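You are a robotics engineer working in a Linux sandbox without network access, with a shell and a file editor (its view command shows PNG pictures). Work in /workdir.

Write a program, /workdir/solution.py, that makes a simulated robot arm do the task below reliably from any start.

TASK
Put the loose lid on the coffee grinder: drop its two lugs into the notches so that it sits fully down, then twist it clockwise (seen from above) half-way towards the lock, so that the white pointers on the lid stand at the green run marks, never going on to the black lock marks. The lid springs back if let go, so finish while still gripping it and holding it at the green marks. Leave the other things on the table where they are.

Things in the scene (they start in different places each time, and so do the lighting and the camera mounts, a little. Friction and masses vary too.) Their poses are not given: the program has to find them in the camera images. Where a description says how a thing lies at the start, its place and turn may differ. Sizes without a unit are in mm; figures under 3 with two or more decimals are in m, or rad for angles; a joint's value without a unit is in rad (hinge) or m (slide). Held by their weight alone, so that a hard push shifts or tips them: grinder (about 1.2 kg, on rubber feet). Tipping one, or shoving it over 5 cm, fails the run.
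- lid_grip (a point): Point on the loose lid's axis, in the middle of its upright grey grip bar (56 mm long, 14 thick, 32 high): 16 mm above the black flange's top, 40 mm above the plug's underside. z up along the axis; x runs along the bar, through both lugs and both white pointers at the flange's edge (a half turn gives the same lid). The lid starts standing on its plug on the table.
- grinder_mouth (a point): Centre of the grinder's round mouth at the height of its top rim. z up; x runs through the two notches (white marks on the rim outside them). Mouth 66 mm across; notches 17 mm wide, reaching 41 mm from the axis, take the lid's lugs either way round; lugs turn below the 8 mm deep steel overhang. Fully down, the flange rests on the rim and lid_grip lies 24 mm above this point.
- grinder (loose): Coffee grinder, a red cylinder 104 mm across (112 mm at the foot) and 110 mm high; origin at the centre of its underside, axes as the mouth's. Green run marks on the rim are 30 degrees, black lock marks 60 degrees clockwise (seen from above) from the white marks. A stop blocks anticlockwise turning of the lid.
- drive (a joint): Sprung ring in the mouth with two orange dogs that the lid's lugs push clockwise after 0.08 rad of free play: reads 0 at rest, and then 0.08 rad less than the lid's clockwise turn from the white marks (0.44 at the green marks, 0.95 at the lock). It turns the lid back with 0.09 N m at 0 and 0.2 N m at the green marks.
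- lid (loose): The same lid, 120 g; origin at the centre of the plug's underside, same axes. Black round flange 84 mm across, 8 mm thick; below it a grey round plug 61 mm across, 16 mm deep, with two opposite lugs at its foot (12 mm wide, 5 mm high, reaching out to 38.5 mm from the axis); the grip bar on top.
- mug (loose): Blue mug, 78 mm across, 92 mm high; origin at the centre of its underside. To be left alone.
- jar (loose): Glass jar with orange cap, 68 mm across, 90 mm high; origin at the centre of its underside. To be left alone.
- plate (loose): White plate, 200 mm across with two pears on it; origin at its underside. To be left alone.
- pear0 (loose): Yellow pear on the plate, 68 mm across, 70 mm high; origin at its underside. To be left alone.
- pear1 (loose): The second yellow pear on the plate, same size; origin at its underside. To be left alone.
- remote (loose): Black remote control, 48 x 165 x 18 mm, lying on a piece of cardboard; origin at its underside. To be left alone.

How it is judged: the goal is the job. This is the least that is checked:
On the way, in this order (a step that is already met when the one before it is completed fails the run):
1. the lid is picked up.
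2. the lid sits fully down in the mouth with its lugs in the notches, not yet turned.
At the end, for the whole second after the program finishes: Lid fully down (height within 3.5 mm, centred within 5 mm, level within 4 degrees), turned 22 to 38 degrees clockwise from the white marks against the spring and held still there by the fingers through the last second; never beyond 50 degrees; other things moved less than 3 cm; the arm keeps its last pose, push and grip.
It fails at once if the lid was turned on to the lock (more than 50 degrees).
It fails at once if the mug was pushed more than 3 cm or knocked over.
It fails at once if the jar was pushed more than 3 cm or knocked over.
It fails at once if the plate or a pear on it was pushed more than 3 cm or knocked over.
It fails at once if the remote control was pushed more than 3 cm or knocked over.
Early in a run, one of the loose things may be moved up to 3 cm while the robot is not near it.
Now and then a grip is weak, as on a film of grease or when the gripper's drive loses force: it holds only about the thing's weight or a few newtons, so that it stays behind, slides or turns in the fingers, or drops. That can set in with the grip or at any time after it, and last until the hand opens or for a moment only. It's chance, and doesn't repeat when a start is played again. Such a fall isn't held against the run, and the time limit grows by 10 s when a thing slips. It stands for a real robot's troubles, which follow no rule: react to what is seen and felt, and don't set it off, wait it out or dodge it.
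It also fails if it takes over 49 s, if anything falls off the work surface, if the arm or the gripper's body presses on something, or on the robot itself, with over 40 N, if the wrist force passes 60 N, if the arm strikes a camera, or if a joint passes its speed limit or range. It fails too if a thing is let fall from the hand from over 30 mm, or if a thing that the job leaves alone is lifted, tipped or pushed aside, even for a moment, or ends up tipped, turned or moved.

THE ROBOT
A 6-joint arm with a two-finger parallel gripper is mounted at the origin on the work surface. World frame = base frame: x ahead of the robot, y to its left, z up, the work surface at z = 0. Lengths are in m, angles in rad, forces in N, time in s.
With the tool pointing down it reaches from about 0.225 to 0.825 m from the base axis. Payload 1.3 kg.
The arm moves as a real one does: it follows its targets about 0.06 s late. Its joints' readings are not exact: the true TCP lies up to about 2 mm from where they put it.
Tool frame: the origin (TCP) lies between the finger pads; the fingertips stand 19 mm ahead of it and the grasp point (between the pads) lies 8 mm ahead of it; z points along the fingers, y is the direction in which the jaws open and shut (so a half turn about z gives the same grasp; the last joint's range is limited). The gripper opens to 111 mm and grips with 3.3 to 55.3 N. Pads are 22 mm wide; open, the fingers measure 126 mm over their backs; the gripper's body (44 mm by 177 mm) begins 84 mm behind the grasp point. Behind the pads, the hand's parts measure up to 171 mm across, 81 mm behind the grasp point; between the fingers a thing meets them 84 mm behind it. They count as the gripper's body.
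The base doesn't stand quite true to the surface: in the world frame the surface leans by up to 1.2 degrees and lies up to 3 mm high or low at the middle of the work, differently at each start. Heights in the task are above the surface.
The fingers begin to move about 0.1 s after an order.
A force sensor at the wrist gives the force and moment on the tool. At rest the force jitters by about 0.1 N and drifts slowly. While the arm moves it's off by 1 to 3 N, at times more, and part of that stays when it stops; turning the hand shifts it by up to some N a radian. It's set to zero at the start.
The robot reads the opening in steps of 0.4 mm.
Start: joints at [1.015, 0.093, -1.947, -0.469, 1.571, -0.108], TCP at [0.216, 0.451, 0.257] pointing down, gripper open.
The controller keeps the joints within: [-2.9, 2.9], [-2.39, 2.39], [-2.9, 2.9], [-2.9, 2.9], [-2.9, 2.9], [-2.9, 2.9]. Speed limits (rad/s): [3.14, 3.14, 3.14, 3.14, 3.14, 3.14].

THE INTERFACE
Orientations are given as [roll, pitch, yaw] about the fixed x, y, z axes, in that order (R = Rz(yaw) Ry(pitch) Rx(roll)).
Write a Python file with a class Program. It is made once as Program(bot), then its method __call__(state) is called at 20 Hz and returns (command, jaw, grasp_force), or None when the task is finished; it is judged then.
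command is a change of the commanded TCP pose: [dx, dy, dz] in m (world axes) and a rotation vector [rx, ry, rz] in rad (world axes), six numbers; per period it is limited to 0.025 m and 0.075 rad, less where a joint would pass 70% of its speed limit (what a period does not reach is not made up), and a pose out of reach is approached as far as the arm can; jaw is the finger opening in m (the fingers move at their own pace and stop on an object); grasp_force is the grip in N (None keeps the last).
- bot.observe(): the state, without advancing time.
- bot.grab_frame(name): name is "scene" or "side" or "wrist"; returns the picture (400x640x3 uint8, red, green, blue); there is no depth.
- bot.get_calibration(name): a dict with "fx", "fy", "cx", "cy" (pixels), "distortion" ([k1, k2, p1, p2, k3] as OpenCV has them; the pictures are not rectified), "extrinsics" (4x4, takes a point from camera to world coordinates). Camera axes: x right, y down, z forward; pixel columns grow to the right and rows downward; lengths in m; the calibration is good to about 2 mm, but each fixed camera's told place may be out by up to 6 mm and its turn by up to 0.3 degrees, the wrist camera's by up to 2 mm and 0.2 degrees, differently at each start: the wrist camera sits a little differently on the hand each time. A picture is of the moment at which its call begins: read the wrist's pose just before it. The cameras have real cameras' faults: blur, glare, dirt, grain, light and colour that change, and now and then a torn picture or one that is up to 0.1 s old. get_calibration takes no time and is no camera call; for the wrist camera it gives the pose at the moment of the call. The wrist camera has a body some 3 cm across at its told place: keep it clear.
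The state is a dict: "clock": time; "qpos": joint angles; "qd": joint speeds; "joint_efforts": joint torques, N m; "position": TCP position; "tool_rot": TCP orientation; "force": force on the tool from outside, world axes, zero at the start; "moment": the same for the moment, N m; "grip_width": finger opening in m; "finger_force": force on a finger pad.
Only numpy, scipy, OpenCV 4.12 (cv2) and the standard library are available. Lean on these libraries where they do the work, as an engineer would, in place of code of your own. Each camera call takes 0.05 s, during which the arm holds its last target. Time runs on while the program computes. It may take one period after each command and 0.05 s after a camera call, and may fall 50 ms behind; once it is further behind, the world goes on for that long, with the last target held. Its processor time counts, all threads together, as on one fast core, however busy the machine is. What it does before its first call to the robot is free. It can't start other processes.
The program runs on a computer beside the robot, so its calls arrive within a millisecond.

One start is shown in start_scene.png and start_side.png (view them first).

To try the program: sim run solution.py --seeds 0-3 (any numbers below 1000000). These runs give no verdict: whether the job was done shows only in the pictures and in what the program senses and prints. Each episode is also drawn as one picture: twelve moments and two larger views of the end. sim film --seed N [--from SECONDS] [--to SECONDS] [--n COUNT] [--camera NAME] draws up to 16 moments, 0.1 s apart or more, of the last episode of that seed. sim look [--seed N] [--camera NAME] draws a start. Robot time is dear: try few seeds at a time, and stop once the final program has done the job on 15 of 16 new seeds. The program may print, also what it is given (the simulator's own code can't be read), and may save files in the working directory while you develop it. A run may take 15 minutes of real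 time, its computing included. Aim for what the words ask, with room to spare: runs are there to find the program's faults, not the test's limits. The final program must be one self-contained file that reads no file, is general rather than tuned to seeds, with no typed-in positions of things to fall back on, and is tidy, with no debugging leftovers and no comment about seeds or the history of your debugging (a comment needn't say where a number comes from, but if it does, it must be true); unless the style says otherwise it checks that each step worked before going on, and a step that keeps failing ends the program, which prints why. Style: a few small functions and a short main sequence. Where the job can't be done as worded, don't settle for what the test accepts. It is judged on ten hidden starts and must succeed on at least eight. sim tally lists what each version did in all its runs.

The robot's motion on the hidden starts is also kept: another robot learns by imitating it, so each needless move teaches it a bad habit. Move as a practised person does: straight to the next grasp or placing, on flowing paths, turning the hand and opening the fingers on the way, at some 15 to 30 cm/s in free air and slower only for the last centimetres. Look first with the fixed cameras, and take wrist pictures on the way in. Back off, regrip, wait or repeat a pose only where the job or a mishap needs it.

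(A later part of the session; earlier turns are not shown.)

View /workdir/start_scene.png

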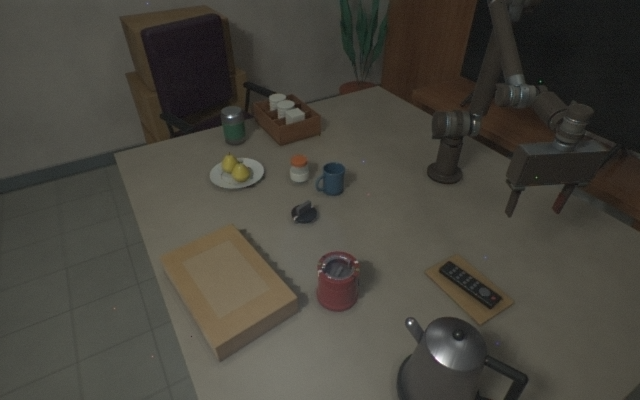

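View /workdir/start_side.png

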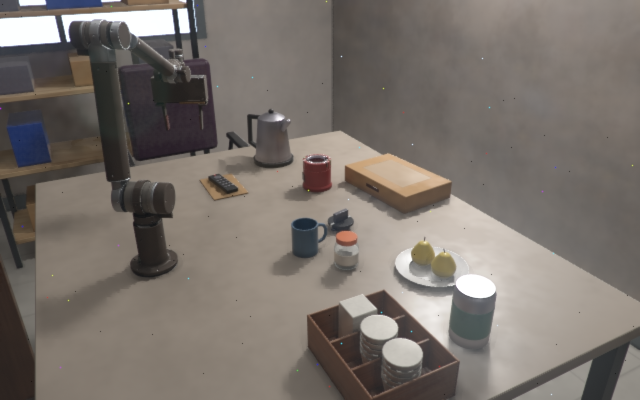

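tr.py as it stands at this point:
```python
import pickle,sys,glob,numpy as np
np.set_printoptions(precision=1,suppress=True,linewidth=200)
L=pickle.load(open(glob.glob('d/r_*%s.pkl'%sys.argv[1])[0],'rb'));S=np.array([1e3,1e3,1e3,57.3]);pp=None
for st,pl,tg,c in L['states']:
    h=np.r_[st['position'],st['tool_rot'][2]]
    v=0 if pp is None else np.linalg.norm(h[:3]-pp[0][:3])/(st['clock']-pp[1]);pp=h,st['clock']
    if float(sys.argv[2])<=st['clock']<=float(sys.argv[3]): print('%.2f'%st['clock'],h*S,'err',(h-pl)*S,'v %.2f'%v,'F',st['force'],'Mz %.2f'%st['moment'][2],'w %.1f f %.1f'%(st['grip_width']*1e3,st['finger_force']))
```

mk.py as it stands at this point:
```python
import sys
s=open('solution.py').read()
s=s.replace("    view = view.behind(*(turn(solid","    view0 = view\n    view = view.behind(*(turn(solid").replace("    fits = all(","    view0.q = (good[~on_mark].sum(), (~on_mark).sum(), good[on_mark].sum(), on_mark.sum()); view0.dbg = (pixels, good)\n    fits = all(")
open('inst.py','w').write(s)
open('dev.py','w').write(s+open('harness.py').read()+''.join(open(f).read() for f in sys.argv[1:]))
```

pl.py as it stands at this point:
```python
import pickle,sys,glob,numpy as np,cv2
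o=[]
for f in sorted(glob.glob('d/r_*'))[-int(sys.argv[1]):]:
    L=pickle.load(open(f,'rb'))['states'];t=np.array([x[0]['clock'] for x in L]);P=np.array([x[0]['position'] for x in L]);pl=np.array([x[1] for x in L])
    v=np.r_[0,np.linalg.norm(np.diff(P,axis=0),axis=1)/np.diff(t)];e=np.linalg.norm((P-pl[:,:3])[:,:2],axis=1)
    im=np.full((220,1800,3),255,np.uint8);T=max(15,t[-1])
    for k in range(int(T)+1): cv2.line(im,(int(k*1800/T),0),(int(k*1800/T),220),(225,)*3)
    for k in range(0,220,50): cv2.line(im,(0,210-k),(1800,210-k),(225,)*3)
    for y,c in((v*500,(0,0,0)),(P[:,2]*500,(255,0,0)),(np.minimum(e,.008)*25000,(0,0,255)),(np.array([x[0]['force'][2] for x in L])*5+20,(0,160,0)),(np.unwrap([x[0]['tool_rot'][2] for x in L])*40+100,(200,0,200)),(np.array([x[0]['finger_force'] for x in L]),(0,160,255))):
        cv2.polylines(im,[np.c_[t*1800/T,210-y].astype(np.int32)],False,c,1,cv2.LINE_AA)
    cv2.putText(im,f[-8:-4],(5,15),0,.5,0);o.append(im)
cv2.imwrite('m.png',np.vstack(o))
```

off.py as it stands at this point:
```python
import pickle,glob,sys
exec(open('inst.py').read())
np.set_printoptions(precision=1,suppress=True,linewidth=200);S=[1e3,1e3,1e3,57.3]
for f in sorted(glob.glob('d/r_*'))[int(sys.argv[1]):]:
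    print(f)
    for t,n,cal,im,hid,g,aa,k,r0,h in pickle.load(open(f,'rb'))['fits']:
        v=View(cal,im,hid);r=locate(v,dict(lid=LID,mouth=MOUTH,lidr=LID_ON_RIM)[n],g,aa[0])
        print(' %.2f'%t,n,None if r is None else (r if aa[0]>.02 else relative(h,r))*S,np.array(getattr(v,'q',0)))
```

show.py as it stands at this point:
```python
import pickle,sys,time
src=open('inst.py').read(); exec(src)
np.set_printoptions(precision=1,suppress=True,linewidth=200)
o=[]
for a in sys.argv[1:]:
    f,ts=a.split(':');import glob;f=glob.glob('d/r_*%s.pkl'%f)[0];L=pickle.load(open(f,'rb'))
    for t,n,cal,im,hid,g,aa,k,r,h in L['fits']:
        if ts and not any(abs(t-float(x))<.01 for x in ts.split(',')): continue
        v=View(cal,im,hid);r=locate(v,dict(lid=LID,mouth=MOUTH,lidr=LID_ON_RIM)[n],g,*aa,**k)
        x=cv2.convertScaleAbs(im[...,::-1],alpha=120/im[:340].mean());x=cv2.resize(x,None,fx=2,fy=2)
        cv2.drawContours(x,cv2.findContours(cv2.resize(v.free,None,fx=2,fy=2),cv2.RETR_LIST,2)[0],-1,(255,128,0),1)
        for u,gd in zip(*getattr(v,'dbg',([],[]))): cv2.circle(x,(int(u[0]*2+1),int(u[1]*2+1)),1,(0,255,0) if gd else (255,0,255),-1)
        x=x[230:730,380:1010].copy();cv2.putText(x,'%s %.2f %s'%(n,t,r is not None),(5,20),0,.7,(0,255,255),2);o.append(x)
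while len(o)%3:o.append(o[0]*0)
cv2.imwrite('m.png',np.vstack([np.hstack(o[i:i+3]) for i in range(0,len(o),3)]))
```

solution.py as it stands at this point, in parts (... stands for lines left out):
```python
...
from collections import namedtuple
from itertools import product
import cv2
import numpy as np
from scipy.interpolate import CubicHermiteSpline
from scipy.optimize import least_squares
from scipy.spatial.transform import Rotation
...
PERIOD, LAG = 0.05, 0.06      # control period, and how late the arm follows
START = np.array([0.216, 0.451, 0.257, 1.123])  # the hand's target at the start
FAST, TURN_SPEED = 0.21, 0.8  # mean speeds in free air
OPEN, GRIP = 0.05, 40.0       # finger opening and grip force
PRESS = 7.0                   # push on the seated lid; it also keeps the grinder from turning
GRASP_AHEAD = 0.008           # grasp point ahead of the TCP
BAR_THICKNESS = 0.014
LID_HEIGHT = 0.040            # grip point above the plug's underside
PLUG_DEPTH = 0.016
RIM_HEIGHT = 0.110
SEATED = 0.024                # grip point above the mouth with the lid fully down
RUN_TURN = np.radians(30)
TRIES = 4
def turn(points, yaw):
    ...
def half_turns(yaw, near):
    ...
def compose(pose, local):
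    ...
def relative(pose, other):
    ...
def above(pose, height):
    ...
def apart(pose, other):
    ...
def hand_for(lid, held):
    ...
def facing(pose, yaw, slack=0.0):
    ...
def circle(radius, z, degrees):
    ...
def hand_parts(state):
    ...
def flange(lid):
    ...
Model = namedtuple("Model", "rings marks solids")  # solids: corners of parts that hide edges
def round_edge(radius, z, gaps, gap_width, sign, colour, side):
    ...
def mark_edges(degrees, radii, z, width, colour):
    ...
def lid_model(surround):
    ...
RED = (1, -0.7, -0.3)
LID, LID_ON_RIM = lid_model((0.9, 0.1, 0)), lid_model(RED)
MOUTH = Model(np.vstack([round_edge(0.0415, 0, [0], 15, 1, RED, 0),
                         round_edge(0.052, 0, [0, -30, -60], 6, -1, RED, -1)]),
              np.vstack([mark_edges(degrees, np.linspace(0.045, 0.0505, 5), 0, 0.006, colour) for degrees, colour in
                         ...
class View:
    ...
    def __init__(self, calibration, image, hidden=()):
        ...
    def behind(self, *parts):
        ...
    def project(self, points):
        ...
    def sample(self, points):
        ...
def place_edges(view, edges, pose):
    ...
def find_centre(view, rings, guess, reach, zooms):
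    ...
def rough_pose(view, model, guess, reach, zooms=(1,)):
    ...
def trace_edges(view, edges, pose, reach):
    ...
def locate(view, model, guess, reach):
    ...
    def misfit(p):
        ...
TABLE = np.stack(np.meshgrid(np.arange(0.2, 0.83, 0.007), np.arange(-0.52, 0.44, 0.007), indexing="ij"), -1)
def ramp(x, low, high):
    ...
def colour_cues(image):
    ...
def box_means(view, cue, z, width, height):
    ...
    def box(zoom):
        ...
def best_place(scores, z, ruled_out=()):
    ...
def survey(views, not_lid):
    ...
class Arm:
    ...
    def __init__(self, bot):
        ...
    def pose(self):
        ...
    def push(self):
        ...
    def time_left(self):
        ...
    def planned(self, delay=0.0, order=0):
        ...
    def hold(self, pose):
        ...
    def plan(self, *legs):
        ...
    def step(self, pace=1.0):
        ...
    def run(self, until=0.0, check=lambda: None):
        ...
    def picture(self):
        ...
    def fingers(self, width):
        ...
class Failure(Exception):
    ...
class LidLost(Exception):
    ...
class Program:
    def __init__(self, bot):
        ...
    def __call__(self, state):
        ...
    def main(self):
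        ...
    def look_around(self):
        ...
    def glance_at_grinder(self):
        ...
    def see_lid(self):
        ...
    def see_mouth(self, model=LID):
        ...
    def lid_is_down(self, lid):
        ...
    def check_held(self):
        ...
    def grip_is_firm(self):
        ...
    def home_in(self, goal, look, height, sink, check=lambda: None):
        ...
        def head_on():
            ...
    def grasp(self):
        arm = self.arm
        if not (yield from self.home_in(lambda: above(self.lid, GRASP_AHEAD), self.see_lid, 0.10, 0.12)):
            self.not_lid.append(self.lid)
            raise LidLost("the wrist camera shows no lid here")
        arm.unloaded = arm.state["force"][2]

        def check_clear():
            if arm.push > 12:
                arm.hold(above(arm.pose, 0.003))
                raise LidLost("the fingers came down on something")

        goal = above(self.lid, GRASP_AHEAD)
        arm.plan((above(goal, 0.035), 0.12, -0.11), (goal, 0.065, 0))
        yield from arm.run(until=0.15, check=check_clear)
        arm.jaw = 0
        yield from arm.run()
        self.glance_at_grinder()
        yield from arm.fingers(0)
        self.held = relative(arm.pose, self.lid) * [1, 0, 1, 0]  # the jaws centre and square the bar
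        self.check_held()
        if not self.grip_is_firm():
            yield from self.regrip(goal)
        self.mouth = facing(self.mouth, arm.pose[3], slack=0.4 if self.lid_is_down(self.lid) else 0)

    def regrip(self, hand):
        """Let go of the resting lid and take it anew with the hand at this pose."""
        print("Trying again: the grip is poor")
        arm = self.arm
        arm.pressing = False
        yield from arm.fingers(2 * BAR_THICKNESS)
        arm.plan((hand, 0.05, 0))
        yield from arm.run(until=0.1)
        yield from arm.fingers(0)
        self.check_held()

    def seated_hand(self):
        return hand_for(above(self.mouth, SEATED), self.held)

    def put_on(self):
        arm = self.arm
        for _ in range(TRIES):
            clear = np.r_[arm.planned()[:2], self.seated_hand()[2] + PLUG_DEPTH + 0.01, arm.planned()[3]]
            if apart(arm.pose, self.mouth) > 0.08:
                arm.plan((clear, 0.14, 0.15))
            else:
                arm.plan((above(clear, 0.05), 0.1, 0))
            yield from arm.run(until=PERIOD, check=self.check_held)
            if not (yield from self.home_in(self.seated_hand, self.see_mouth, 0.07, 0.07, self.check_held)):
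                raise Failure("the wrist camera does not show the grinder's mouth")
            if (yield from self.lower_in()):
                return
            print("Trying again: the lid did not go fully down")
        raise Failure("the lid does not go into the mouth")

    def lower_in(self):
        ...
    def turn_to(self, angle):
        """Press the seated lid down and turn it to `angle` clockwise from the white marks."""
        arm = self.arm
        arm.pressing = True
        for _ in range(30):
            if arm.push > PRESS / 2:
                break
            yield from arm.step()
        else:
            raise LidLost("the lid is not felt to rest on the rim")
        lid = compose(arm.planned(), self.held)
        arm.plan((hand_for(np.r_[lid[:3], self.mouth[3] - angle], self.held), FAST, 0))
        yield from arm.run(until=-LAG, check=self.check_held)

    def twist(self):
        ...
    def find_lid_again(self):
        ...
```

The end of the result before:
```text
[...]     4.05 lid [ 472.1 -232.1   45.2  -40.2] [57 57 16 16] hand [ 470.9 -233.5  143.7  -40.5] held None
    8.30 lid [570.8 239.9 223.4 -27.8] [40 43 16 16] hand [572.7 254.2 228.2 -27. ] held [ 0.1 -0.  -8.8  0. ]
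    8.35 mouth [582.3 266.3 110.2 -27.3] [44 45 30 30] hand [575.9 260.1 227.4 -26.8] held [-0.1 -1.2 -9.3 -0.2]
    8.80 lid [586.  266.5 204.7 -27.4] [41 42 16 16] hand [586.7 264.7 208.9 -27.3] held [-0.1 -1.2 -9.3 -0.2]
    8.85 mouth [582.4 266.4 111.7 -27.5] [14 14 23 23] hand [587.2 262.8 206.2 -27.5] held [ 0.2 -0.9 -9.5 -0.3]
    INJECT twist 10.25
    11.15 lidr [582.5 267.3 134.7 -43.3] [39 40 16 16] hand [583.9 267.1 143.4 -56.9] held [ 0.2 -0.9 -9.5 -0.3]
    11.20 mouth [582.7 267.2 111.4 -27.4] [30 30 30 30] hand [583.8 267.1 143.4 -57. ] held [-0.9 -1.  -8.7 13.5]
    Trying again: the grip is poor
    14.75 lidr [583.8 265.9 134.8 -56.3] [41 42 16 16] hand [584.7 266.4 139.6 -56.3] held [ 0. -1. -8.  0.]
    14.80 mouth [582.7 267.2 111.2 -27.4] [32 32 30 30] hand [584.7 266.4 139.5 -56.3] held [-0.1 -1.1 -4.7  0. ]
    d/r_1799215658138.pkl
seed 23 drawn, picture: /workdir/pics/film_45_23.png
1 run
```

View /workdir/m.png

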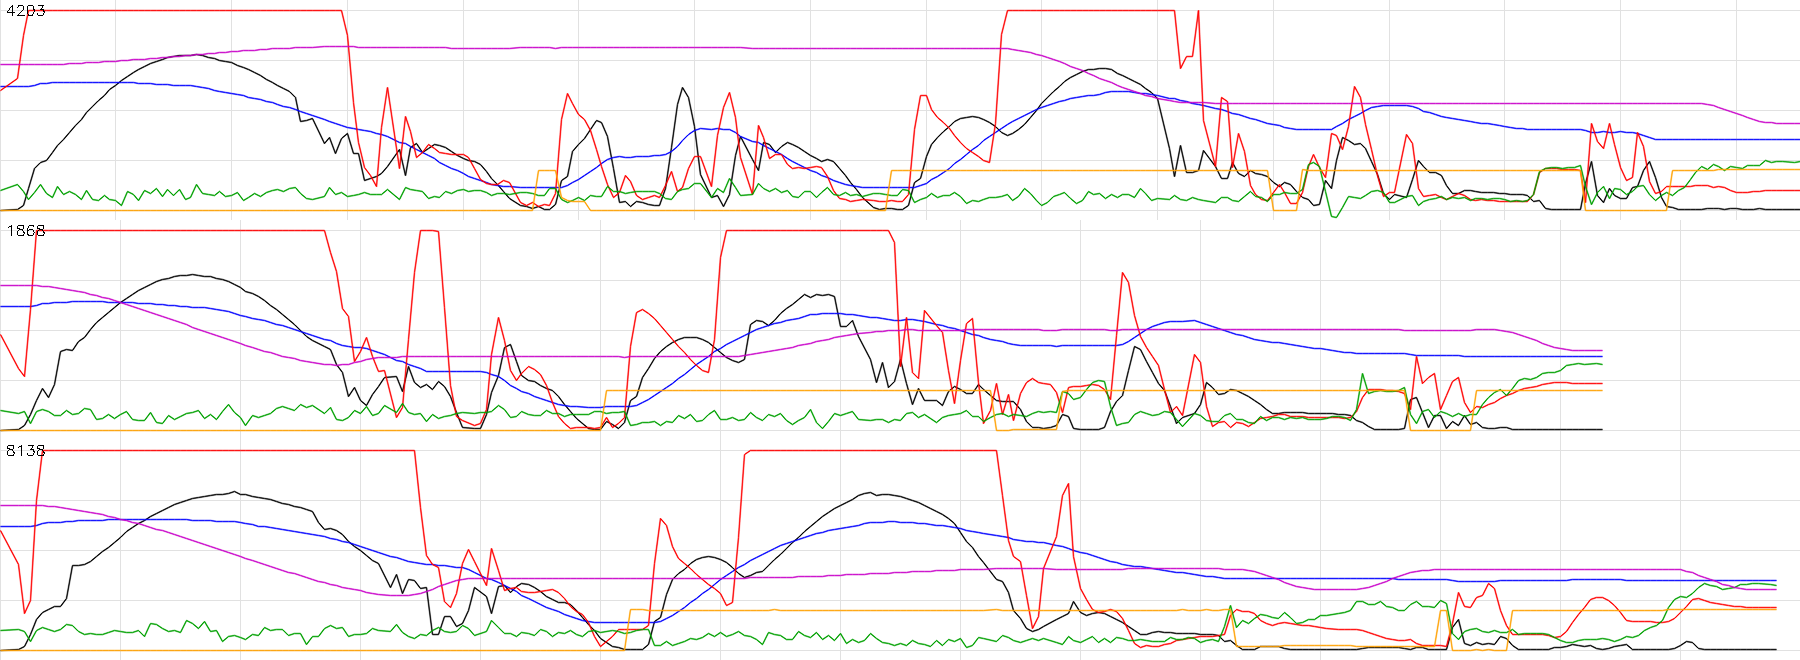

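```bash
cd /workdir; python3 tr.py 8138 11.9 14.8 | cut -c1-150; python3 tr.py 4203 4.5 5.3
```

```text
11.90 [583.1 267.9 141.7 -28.7] err [ 0.2  0.1  1.6 -1.3] v 0.00 F [-1.  -2.   4.7] Mz -0.03 w 14.3 f 3.3
11.95 [583.1 267.9 141.7 -28.3] err [ 0.1  0.1  1.6 -0.9] v 0.00 F [-1.2 -1.8  4.5] Mz -0.05 w 14.3 f 3.3
12.00 [583.  267.9 141.7 -28.1] err [ 0.1  0.2  1.7 -0.7] v 0.00 F [-2.1 -1.6  5.9] Mz -0.05 w 13.9 f 40.0
12.05 [583.  267.9 141.7 -28. ] err [ 0.   0.2  1.7 -0.6] v 0.00 F [-2.1 -1.6  5.3] Mz -0.02 w 13.9 f 40.0
12.10 [581.9 267.9 139.7 -27.9] err [-1.   0.2 -0.3 -0.5] v 0.05 F [-1.5 -1.1 -0.7] Mz 0.00 w 17.4 f 0.0
12.15 [580.7 267.2 137.  -27.8] err [-2.2 -0.5 -3.1 -0.4] v 0.06 F [-2.  -1.8 -2. ] Mz 0.01 w 23.2 f 0.0
12.20 [581.2 267.5 137.2 -27.8] err [-1.7 -0.3 -2.9 -0.3] v 0.01 F [-1.3 -1.5 -0.3] Mz 0.03 w 26.2 f 0.0
12.25 [581.4 267.1 137.4 -27.7] err [-1.5 -0.7 -2.7 -0.3] v 0.01 F [-1.6 -1.5  0.1] Mz 0.00 w 27.4 f 0.0
12.30 [581.1 267.  136.7 -27.6] err [-1.9 -0.8 -4.2 -0.2] v 0.01 F [-1.3 -1.6  0.2] Mz 0.00 w 27.8 f 0.8
12.35 [581.2 267.  137.2 -27.6] err [-1.9 -1.  -5.3 -0.2] v 0.01 F [-1.3 -1.8 -0.2] Mz 0.01 w 27.8 f 0.0
12.40 [580.9 266.7 136.7 -27.6] err [-2.3 -1.4 -6.7 -0.2] v 0.01 F [-0.9 -1.7 -0.5] Mz 0.00 w 27.8 f 0.3
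12.45 [581.2 266.7 137.2 -27.6] err [-2.  -1.4 -6.2 -0.1] v 0.01 F [-1.3 -2.3 -0.2] Mz -0.01 w 28.2 f 0.0
12.50 [582.  267.1 138.2 -27.5] err [-1.2 -1.  -5.2 -0.1] v 0.03 F [-0.5 -1.6 -0.4] Mz 0.00 w 24.7 f 0.0
12.55 [582.7 267.2 139.1 -27.5] err [-0.5 -0.8 -4.3 -0.1] v 0.02 F [-0.7 -1.8 -0.5] Mz 0.00 w 18.1 f 0.0
12.60 [582.9 267.5 139.3 -27.5] err [-0.3 -0.5 -3.8 -0.1] v 0.01 F [-1.5 -1.8  0.1] Mz 0.02 w 13.9 f 40.0
12.65 [582.9 267.5 139.3 -27.5] err [-0.3 -0.5 -3.4 -0.1] v 0.00 F [-0.7 -1.6 -1. ] Mz -0.01 w 13.9 f 40.0
12.70 [582.9 267.5 139.3 -27.5] err [-0.3 -0.6 -3.1 -0.1] v 0.00 F [-1.1 -1.5 -0.7] Mz -0.01 w 13.9 f 40.0
12.75 [582.9 267.5 139.3 -27.5] err [-0.3 -0.5 -2.7 -0.1] v 0.00 F [-1.1 -1.5 -0.6] Mz -0.00 w 13.9 f 40.0
12.80 [582.9 267.5 139.3 -27.5] err [-0.3 -0.5 -2.4 -0.1] v 0.00 F [-1.  -1.4 -0.6] Mz -0.02 w 13.9 f 40.0
12.85 [582.9 267.5 139.3 -27.5] err [-0.3 -0.5 -2.1 -0.1] v 0.00 F [-1.  -1.5 -0.7] Mz -0.02 w 13.9 f 40.0
12.90 [583.  267.5 139.3 -27.5] err [-0.2 -0.5 -1.7 -0.1] v 0.00 F [-1.3 -1.6 -0.9] Mz 0.00 w 13.9 f 40.0
12.95 [583.2 267.5 139.4 -27.5] err [ 0.  -0.5 -1.3 -0.1] v 0.00 F [-1.  -1.7 -1.6] Mz 0.01 w 13.9 f 40.0
13.00 [583.5 267.6 139.5 -27.5] err [ 0.2 -0.5 -0.8 -0.1] v 0.00 F [-1.  -1.4 -2.1] Mz -0.01 w 13.9 f 40.0
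13.05 [583.8 267.6 139.7 -27.5] err [ 0.5 -0.5 -0.1 -0.1] v 0.01 F [-1.3 -1.4 -2.5] Mz 0.01 w 13.9 f 40.0
13.10 [584.2 267.6 140.  -27.5] err [ 1.  -0.5  0.7 -0.1] v 0.01 F [-1.2 -1.1 -2.4] Mz 0.02 w 13.9 f 40.0
13.15 [584.6 267.6 140.3 -27.5] err [ 1.3 -0.5  1.4 -0.1] v 0.01 F [-1.2 -1.5 -2. ] Mz 0.00 w 13.9 f 40.0
13.20 [584.9 267.6 140.5 -27.5] err [ 1.6 -0.5  2.  -0.1] v 0.01 F [-1.4 -1.4 -2. ] Mz 0.01 w 13.9 f 40.0
13.25 [585.2 267.7 140.8 -27.5] err [ 2.  -0.4  2.7 -0.1] v 0.01 F [-1.3 -1.7 -1.9] Mz 0.02 w 13.9 f 40.0
13.30 [585.3 267.7 140.9 -27.5] err [ 2.1 -0.3  3.2 -0.1] v 0.00 F [-1.8 -1.9 -1.9] Mz -0.00 w 13.9 f 40.0
13.35 [585.3 267.8 140.8 -27.5] err [ 2.1 -0.3  3.5 -0.1] v 0.00 F [-2.1 -2.1 -1.7] Mz -0.00 w 13.9 f 40.0
13.40 [585.2 267.9 140.7 -27.5] err [ 2.  -0.1  3.8 -0. ] v 0.00 F [-2.  -2.1 -1.9] Mz -0.01 w 13.9 f 40.0
13.45 [585.  268.1 140.5 -27.4] err [ 1.8  0.1  4.  -0. ] v 0.01 F [-1.4 -1.8 -2.2] Mz 0.00 w 13.9 f 40.0
13.50 [584.7 268.4 140.2 -27.4] err [ 1.5  0.3  4.2 -0. ] v 0.01 F [-1.3 -2.  -1.8] Mz 0.02 w 13.9 f 40.0
13.55 [584.3 268.4 139.8 -27.4] err [1.1 0.4 4.2 0. ] v 0.01 F [-1.  -1.9 -1.3] Mz 0.00 w 13.9 f 40.0
13.60 [584.3 268.4 139.9 -27.4] err [1.1 0.4 4.6 0. ] v 0.00 F [-1.  -1.8 -1.6] Mz 0.01 w 13.9 f 40.0
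13.65 [584.3 268.4 139.9 -27.4] err [1.1 0.4 5.  0. ] v 0.00 F [-1.2 -1.9 -1.1] Mz -0.01 w 13.9 f 40.0
13.70 [584.3 268.4 139.9 -27.4] err [1.1 0.4 5.3 0. ] v 0.00 F [-1.3 -1.7 -0.2] Mz 0.00 w 13.9 f 40.0
13.75 [584.3 268.4 139.9 -27.4] err [1.1 0.4 5.6 0. ] v 0.00 F [-1.3 -1.8  0.5] Mz 0.01 w 13.9 f 40.0
13.80 [584.3 268.4 139.9 -27.4] err [1.  0.3 5.8 0. ] v 0.00 F [-1.3 -1.9  1. ] Mz -0.00 w 13.9 f 40.0
13.85 [584.3 268.4 139.9 -27.4] err [1.  0.3 6.  0.5] v 0.00 F [-1.4 -2.1  1.9] Mz 0.02 w 13.9 f 40.0
13.90 [584.3 268.4 139.8 -27.4] err [1.1 0.4 5.9 1.9] v 0.00 F [-2.6 -2.7  4.4] Mz 0.00 w 13.9 f 40.0
13.95 [584.4 268.5 139.8 -27.4] err [1.2 0.5 5.8 4. ] v 0.00 F [-3.  -2.8  6.2] Mz -0.00 w 13.9 f 40.0
14.00 [584.8 268.3 139.8 -28.4] err [1.5 0.3 5.7 5.6] v 0.01 F [-1.6 -3.   6.7] Mz 0.08 w 13.9 f 40.0
14.05 [585.  267.5 139.8 -30.4] err [ 1.7 -0.5  5.6  6.7] v 0.02 F [-2.5 -3.2  6.5] Mz 0.12 w 13.9 f 40.0
14.10 [585.1 266.8 139.7 -32.9] err [ 1.7 -1.2  5.4  7.5] v 0.01 F [-4.5 -5.2  7.3] Mz 0.19 w 13.9 f 40.1
14.15 [585.  266.6 139.7 -35.8] err [ 1.6 -1.3  5.2  7.9] v 0.00 F [-4.4 -4.8  8.5] Mz 0.21 w 13.9 f 40.1
14.20 [585.  266.6 139.6 -39. ] err [ 1.5 -1.3  4.9  8.1] v 0.00 F [-5.4 -6.1  9.2] Mz 0.21 w 13.9 f 40.1
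14.25 [584.9 266.5 139.6 -42.4] err [ 1.4 -1.2  4.6  7.9] v 0.00 F [-5.9 -6.2  8.9] Mz 0.22 w 13.9 f 40.1
14.30 [584.9 266.5 139.6 -45.6] err [ 1.4 -1.3  4.4  7.3] v 0.00 F [-5.3 -6.1  8.7] Mz 0.24 w 13.9 f 40.1
14.35 [584.9 266.5 139.6 -48.7] err [ 1.3 -1.3  4.2  6.5] v 0.00 F [-6.9 -7.   8. ] Mz 0.24 w 13.9 f 40.1
14.40 [584.9 266.5 139.6 -51.4] err [ 1.3 -1.2  4.   5.3] v 0.00 F [-6.6 -7.3  8.3] Mz 0.26 w 13.9 f 40.1
14.45 [584.8 266.4 139.6 -53.7] err [ 1.2 -1.3  3.7  3.8] v 0.00 F [-5.8 -6.8  8.6] Mz 0.25 w 13.9 f 40.1
14.50 [584.8 266.5 139.6 -55.2] err [ 1.2 -1.3  3.5  2.2] v 0.00 F [-5.9 -6.6  9.1] Mz 0.25 w 13.9 f 40.1
14.55 [584.8 266.4 139.6 -56. ] err [ 1.2 -1.3  3.2  1.4] v 0.00 F [-5.9 -6.5  9.1] Mz 0.25 w 13.9 f 40.1
14.60 [584.8 266.4 139.6 -56.2] err [ 1.1 -1.3  3.   1.2] v 0.00 F [-5.6 -6.3  9.3] Mz 0.25 w 13.9 f 40.1
14.65 [584.8 266.4 139.6 -56.3] err [ 1.1 -1.3  2.7  1.1] v 0.00 F [-5.2 -6.2  9.3] Mz 0.25 w 13.9 f 40.1
14.75 [584.7 266.4 139.6 -56.3] err [ 1.1 -1.3  2.5  1.1] v 0.00 F [-4.8 -6.   9.1] Mz 0.24 w 13.9 f 40.1
14.80 [584.7 266.4 139.5 -56.3] err [ 1.1 -1.3  2.5  1.1] v 0.00 F [-4.4 -5.9  9. ] Mz 0.22 w 13.9 f 40.1
4.50 [529.9 -83.6  45.7  88.8] err [-0.2 -0.2  0.8 -0.1] v 0.01 F [-0.2 -0.  -0.6] Mz 0.00 w 32.8 f 0.0
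4.55 [530.  -83.3  45.8  88.9] err [-0.1  0.1  0.8 -0. ] v 0.01 F [ 0.1  0.1 -0.5] Mz -0.01 w 25.1 f 0.0
4.60 [530.  -83.1  45.7  88.9] err [-0.2  0.2  0.7 -0. ] v 0.00 F [-0.1 -0.2 -0.7] Mz 0.01 w 17.0 f 0.0
4.65 [530.  -83.4  45.9  88.8] err [-0.1 -0.1  0.2 -0.1] v 0.01 F [-0.2 -0.  -1.1] Mz 0.00 w 13.9 f 39.9
4.70 [530.  -83.5  45.8  88.8] err [-0.2 -0.1 -2.  -0.1] v 0.00 F [ 0.1 -0.4 -1.1] Mz 0.01 w 13.9 f 39.9
4.75 [530.  -83.4  45.8  88.8] err [-0.2 -0.1 -5.5 -0.1] v 0.00 F [-0.1 -0.1  0.3] Mz 0.01 w 13.9 f 39.9
4.80 [529.5 -83.3  45.7  88.8] err [ -0.7   0.1 -10.1  -0.1] v 0.01 F [1.4 0.  0.4] Mz -0.00 w 13.9 f 39.9
4.85 [526.7 -82.4  45.8  88.9] err [ -3.5   1.  -15.7  -0.1] v 0.06 F [-1.   0.6 -2. ] Mz -0.01 w 13.9 f 12.1
4.90 [525.8 -81.6  48.9  88.9] err [ -4.3   1.8 -19.   -0. ] v 0.07 F [-0.1  0.9 -2.5] Mz 0.00 w 13.9 f 9.1
4.95 [526.2 -81.7  54.7  88.9] err [ -3.9   1.6 -20.5  -0. ] v 0.12 F [ 0.   0.4 -2.1] Mz -0.00 w 13.9 f 8.8
5.00 [526.6 -81.9  61.2  88.9] err [ -3.5   1.5 -21.9  -0. ] v 0.13 F [ 0.9  0.4 -1.5] Mz 0.00 w 13.9 f 8.8
5.05 [526.8 -82.1  68.3  88.9] err [ -3.4   1.2 -23.3   0. ] v 0.14 F [ 0.  -0.6 -2. ] Mz -0.00 w 13.9 f 8.8
5.10 [527.1 -82.3  76.4  88.9] err [ -3.    1.1 -23.6   0. ] v 0.16 F [ 0.  -0.7 -1.2] Mz 0.02 w 7.3 f 0.0
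5.15 [527.9 -82.5  85.3  88.9] err [ -2.2   0.9 -21.1   0. ] v 0.18 F [-1.  -1.  -1.2] Mz -0.00 w 2.7 f 0.0
5.20 [528.6 -82.6  94.   88.9] err [ -1.6   0.8 -15.    0. ] v 0.17 F [-1.3 -0.7 -1.3] Mz 0.01 w 0.8 f 0.0
5.25 [529.3 -82.8 101.3  88.9] err [-0.8  0.6 -7.7  0. ] v 0.15 F [0.3 0.2 0.7] Mz 0.01 w 4.2 f 0.0
5.30 [529.9 -82.9 105.3  88.9] err [-0.2  0.4 -3.6  0. ] v 0.08 F [ 0.1  0.  -0.4] Mz 0.01 w 10.8 f 0.0
```

```bash
cd /workdir; python3 - <<'E'
s=open('solution.py').read()
def rep(a,b):
    global s
    assert s.count(a)==1,a
    s=s.replace(a,b)
rep('''        yield from arm.run(until=0.1)
        yield from arm.fingers(0)
''','''        while arm.time_left > 0.1 or (arm.time_left > -1 and abs(arm.pose[2] - hand[2]) > 0.002):
            yield from arm.step()
        yield from arm.fingers(0)
''')
rep("for _ in range(30):","for _ in range(40):")
rep("TRIES = 4","TRIES = 5")
a=s.index("    def put_on(self)");b=s.index("            if not (yield from self.home_in(self.seated_hand")
s=s[:a]+'''    def lift(self):
        """Lift the lid higher than the rim; if the grip gives way, set it back, regrip and return False."""
        arm, start = self.arm, self.arm.planned()
        clear = np.r_[start[:2], self.seated_hand()[2] + PLUG_DEPTH + 0.01, start[3]]
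        arm.plan((clear, 0.14, 0.15) if apart(start, self.mouth) > 0.08 else (above(clear, 0.05), 0.1, 0))
        while arm.time_left > PERIOD and self.grip_is_firm():
            yield from arm.step()
        if self.grip_is_firm():
            return True
        arm.plan((start, 0.08, 0))
        while arm.time_left > -LAG and arm.push < 12:
            yield from arm.step()
            self.check_held()
        arm.hold(arm.pose)
        yield from self.regrip(start)
        return False

    def put_on(self):
        for _ in range(TRIES):
            if not (yield from self.lift()):
                continue
'''+s[b:]
rep('''        if not self.grip_is_firm():
            yield from self.regrip(goal)
''','''        if not self.grip_is_firm():
            yield from self.regrip(goal)
''')
rep("the lid does not go into the mouth","the lid could not be put into the mouth")
open('solution.py','w').write(s)
E
echo "VERBOSE=False
_tw=_Prog.twist
def _t2(s):
    yield from _tw(s)
    print('END rel mm/deg',relative(s.mouth,s.lid)*[1e3,1e3,1e3,57.3]-[0,0,24,0],'push %.1f Mz %.2f'%(s.arm.push,s.arm.state['moment'][2]))
_Prog.twist=_t2
" > q.py; python3 mk.py q.py; sim run dev.py --seeds 100-107 | grep -v -e drawn -e printed; python3 pl.py 8
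```

View /workdir/m.png

```text
seed 100: ran (13.95 s)
  peaks (forces smoothed over 0.04 s; joint_speed as a share of its limit): {'wrist_N': 7.36, 'joint_speed': 0.46}
    Trying again: the grip is poor
    END rel mm/deg [  1.6  -0.9  -0.2 -29.1] push 9.0 Mz 0.33
    d/r_1799215727527.pkl
seed 101: ran (15.95 s)
  peaks (forces smoothed over 0.04 s; joint_speed as a share of its limit): {'wrist_N': 3.49, 'joint_speed': 0.39}
    Trying again: the wrist camera shows no lid here
    Stopped: the wrist camera does not show the grinder's mouth
    d/r_1799215729895.pkl
seed 102: ran (14.35 s)
  peaks (forces smoothed over 0.04 s; joint_speed as a share of its limit): {'wrist_N': 9.7, 'joint_speed': 0.46}
    END rel mm/deg [  1.1  -0.4   1.6 -29.5] push 7.2 Mz 0.26
    d/r_1799215723419.pkl
seed 103: ran (11.4 s)
  peaks (forces smoothed over 0.04 s; joint_speed as a share of its limit): {'wrist_N': 7.3, 'joint_speed': 0.37}
    END rel mm/deg [  1.6  -1.   -0.7 -28.8] push 7.8 Mz 0.24
    d/r_1799215722674.pkl
seed 104: ran (12.5 s)
  peaks (forces smoothed over 0.04 s; joint_speed as a share of its limit): {'wrist_N': 9.26, 'joint_speed': 0.45}
    END rel mm/deg [  1.9  -1.1   0.4 -28.9] push 7.6 Mz 0.31
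    d/r_1799215740526.pkl
seed 105: ran (12.7 s)
  peaks (forces smoothed over 0.04 s; joint_speed as a share of its limit): {'wrist_N': 8.7, 'joint_speed': 0.37}
    END rel mm/deg [  2.   -1.2   0.2 -28.8] push 9.0 Mz 0.27
    d/r_1799215741562.pkl
seed 106: ran (11.4 s)
  peaks (forces smoothed over 0.04 s; joint_speed as a share of its limit): {'wrist_N': 8.86, 'joint_speed': 0.37}
    END rel mm/deg [  0.7  -0.9  -0.5 -28.9] push 8.6 Mz 0.24
    d/r_1799215743899.pkl
seed 107: ran (12.2 s)
  peaks (forces smoothed over 0.04 s; joint_speed as a share of its limit): {'wrist_N': 9.25, 'joint_speed': 0.37}
    END rel mm/deg [  1.5  -0.9  -0.6 -28.7] push 9.1 Mz 0.24
    d/r_1799215745512.pkl
8 run
```

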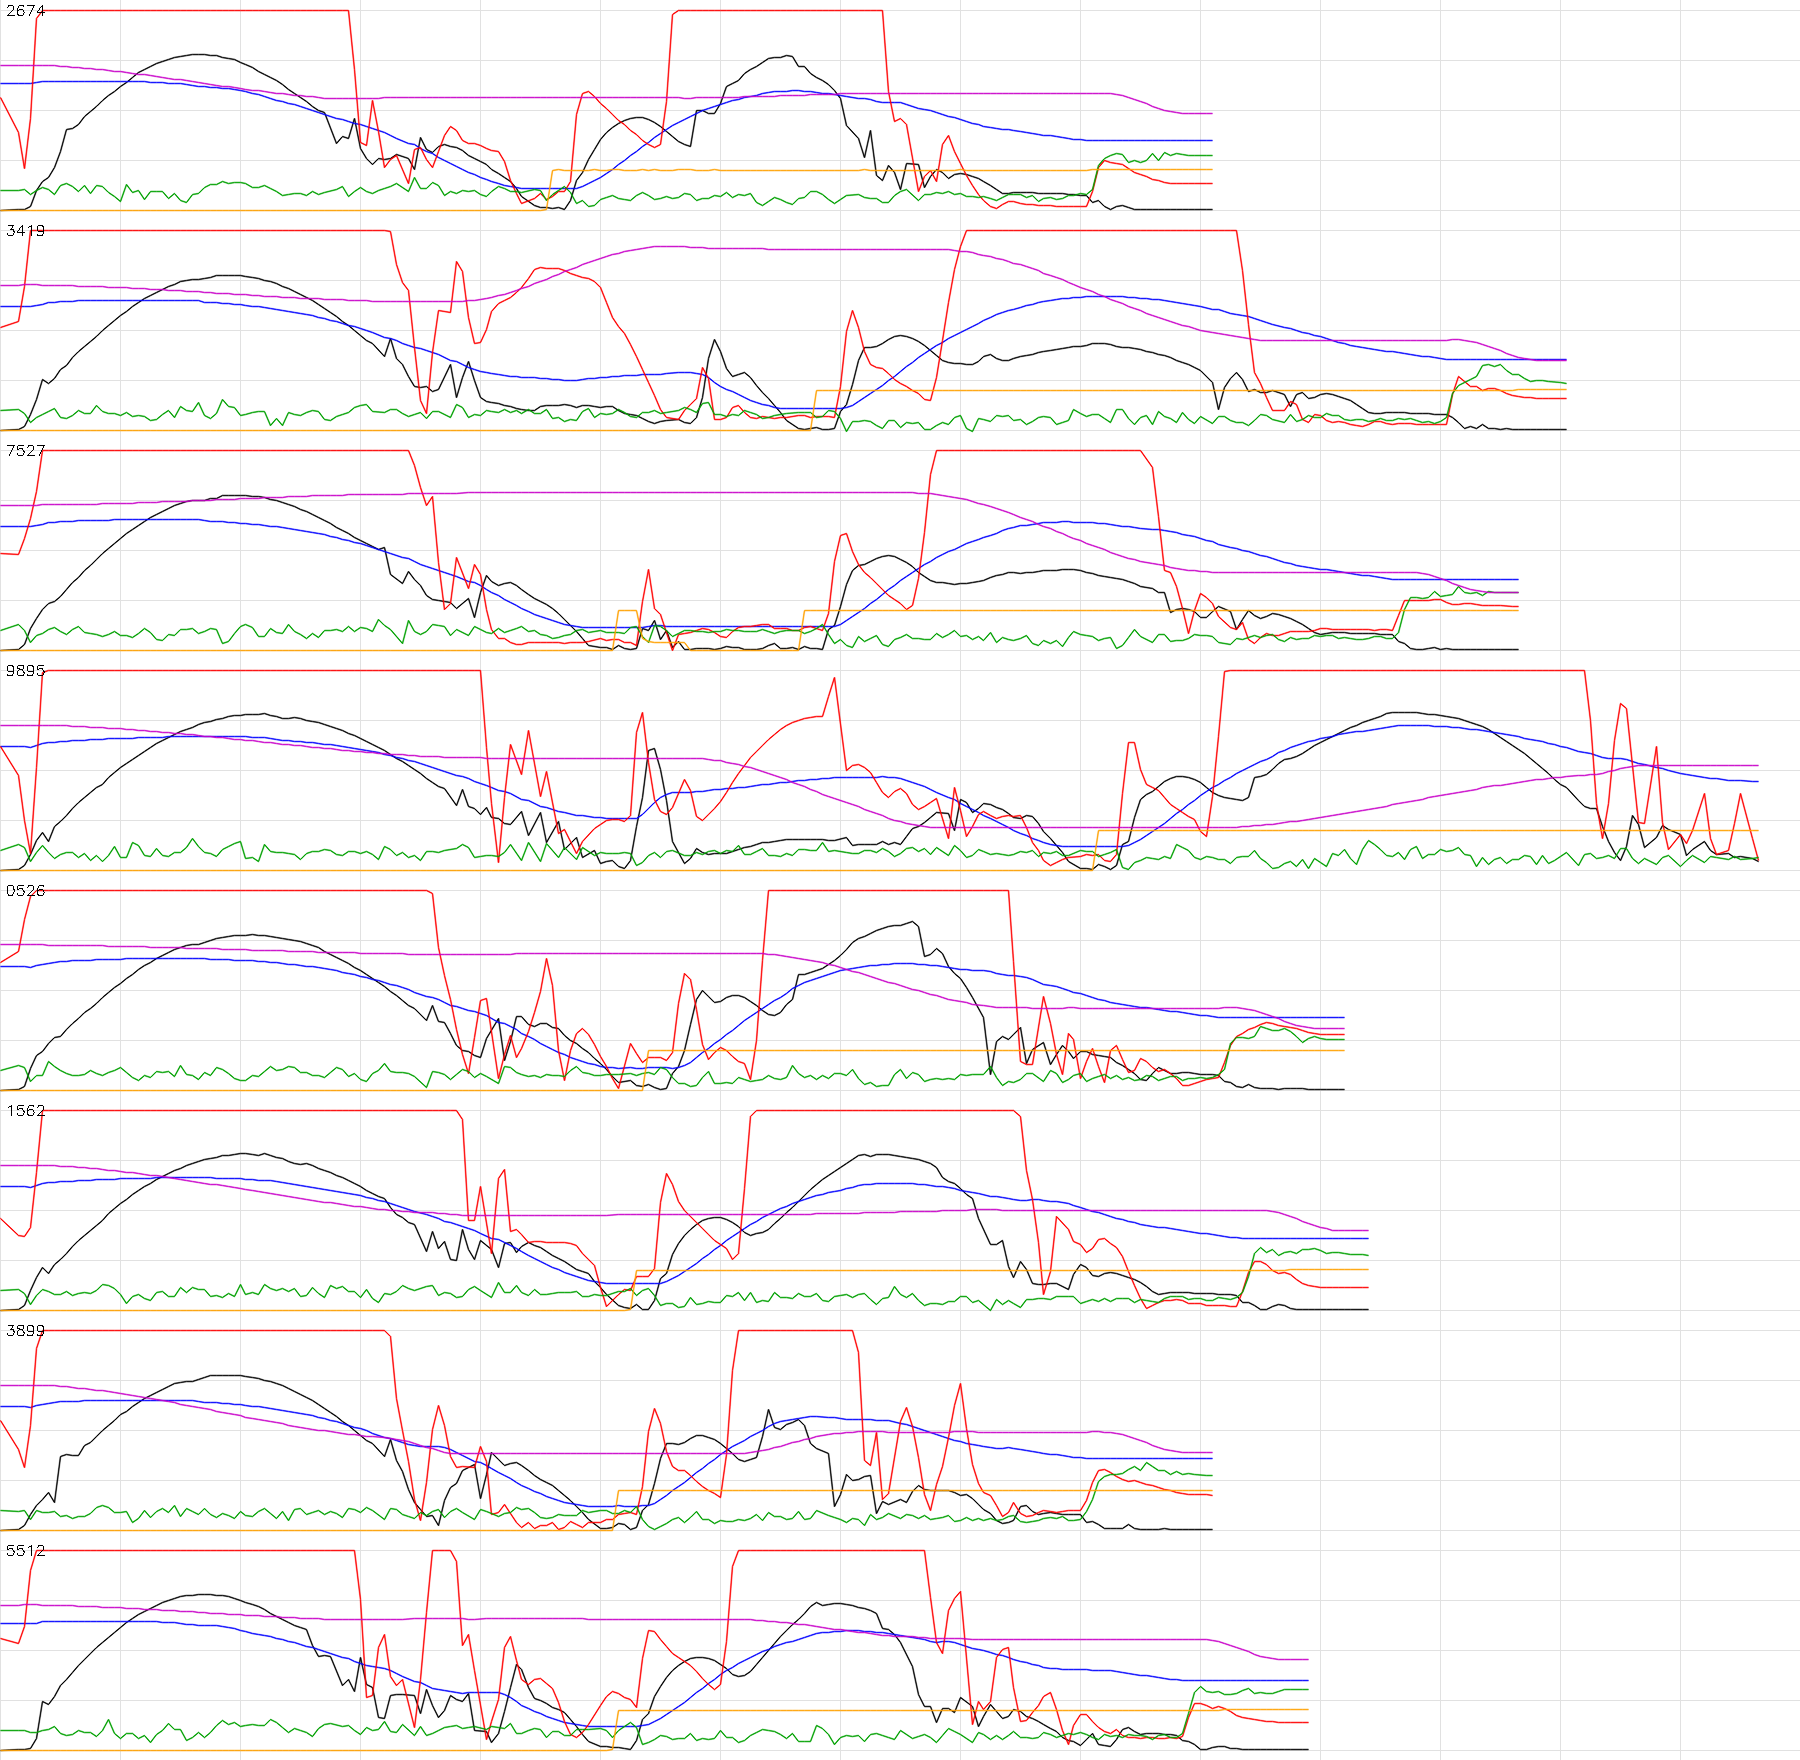

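```bash
cd /workdir; python3 off.py -8 | awk '/9895|3419/{p=1;print;next} /^d/{p=0} p'; python3 show.py 9895: ; cp m.png m2.png; python3 show.py 3419: ; python3 -c "
import cv2
a=cv2.imread('m2.png');print(a.shape);cv2.imwrite('m2.png',cv2.resize(a,None,fx=.7,fy=.7));cv2.imwrite('m.png',cv2.imread('m.png')[:500])"
```

View /workdir/m2.png

View /workdir/m.png

```text
d/r_1799215723419.pkl
 3.20 lid None [33 53  5 16]
 3.75 lid [ 612.1 -155.2   39.7  118.8] [33 51 16 16]
 5.65 lid [ 610.4 -157.9   34.2  116. ] [41 51 16 16]
 10.10 lid [ 5.4 -7.  -5.7  2.7] [38 41 16 16]
 10.15 mouth [423.8  90.9 107.2 -14.6] [34 34 17 17]
 10.70 lid [ 1.  -0.2 -3.3 -0.2] [38 41 16 16]
 10.75 mouth [423.5  90.8 106.7 -14.6] [20 20 24 24]
 13.00 lidr [ 0.1 -0.4 -8.3 -0.1] [39 41 16 16]
 13.05 mouth [423.8  90.9 107.6 -14.6] [32 32 30 30]
d/r_1799215729895.pkl
 3.80 lid None [32 45 14 30]
 4.35 lid None [30 49 13 16]
 4.50 lid None [25 46 12 16]
 4.65 lid None [24 42 10 16]
 4.80 lid None [19 29  8 16]
 4.95 lid None [17 23  9 16]
 5.70 lid [ 354.1 -425.3   34.1   97.9] [35 36 16 16]
 7.05 lid [ 356.1 -422.3   38.3  -81.9] [47 60 27 27]
 7.90 lid [ 357.5 -421.2   37.6  -82.3] [54 55 16 16]
 13.15 lid [ -0.5 -12.7  -2.8  -1.3] [40 42 16 16]
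 13.20 mouth [668.  216.8 104.    6.3] [45 46 32 32]
 13.80 lid [ 0.2  3.2 -4.6  0.2] [39 42 16 16]
 13.85 mouth None [ 7  7 24 24]
 14.00 lid [ 1.8  0.8 -2.7  0.1] [34 42 16 16]
 14.05 mouth None [ 9  9 27 27]
 14.20 lid [ 1.3  0.8 -4.3  0.4] [40 42 16 16]
 14.25 mouth None [ 8  8 27 27]
 14.40 lid [ 0.8 -0.3 -6.1  0.4] [39 42 16 16]
 14.45 mouth None [ 8  9 29 29]
 14.60 lid [ 0.6 -3.1 -8.3  0.5] [37 42 16 16]
 14.65 mouth None [ 9 10 25 25]
(3500, 1890, 3)
```

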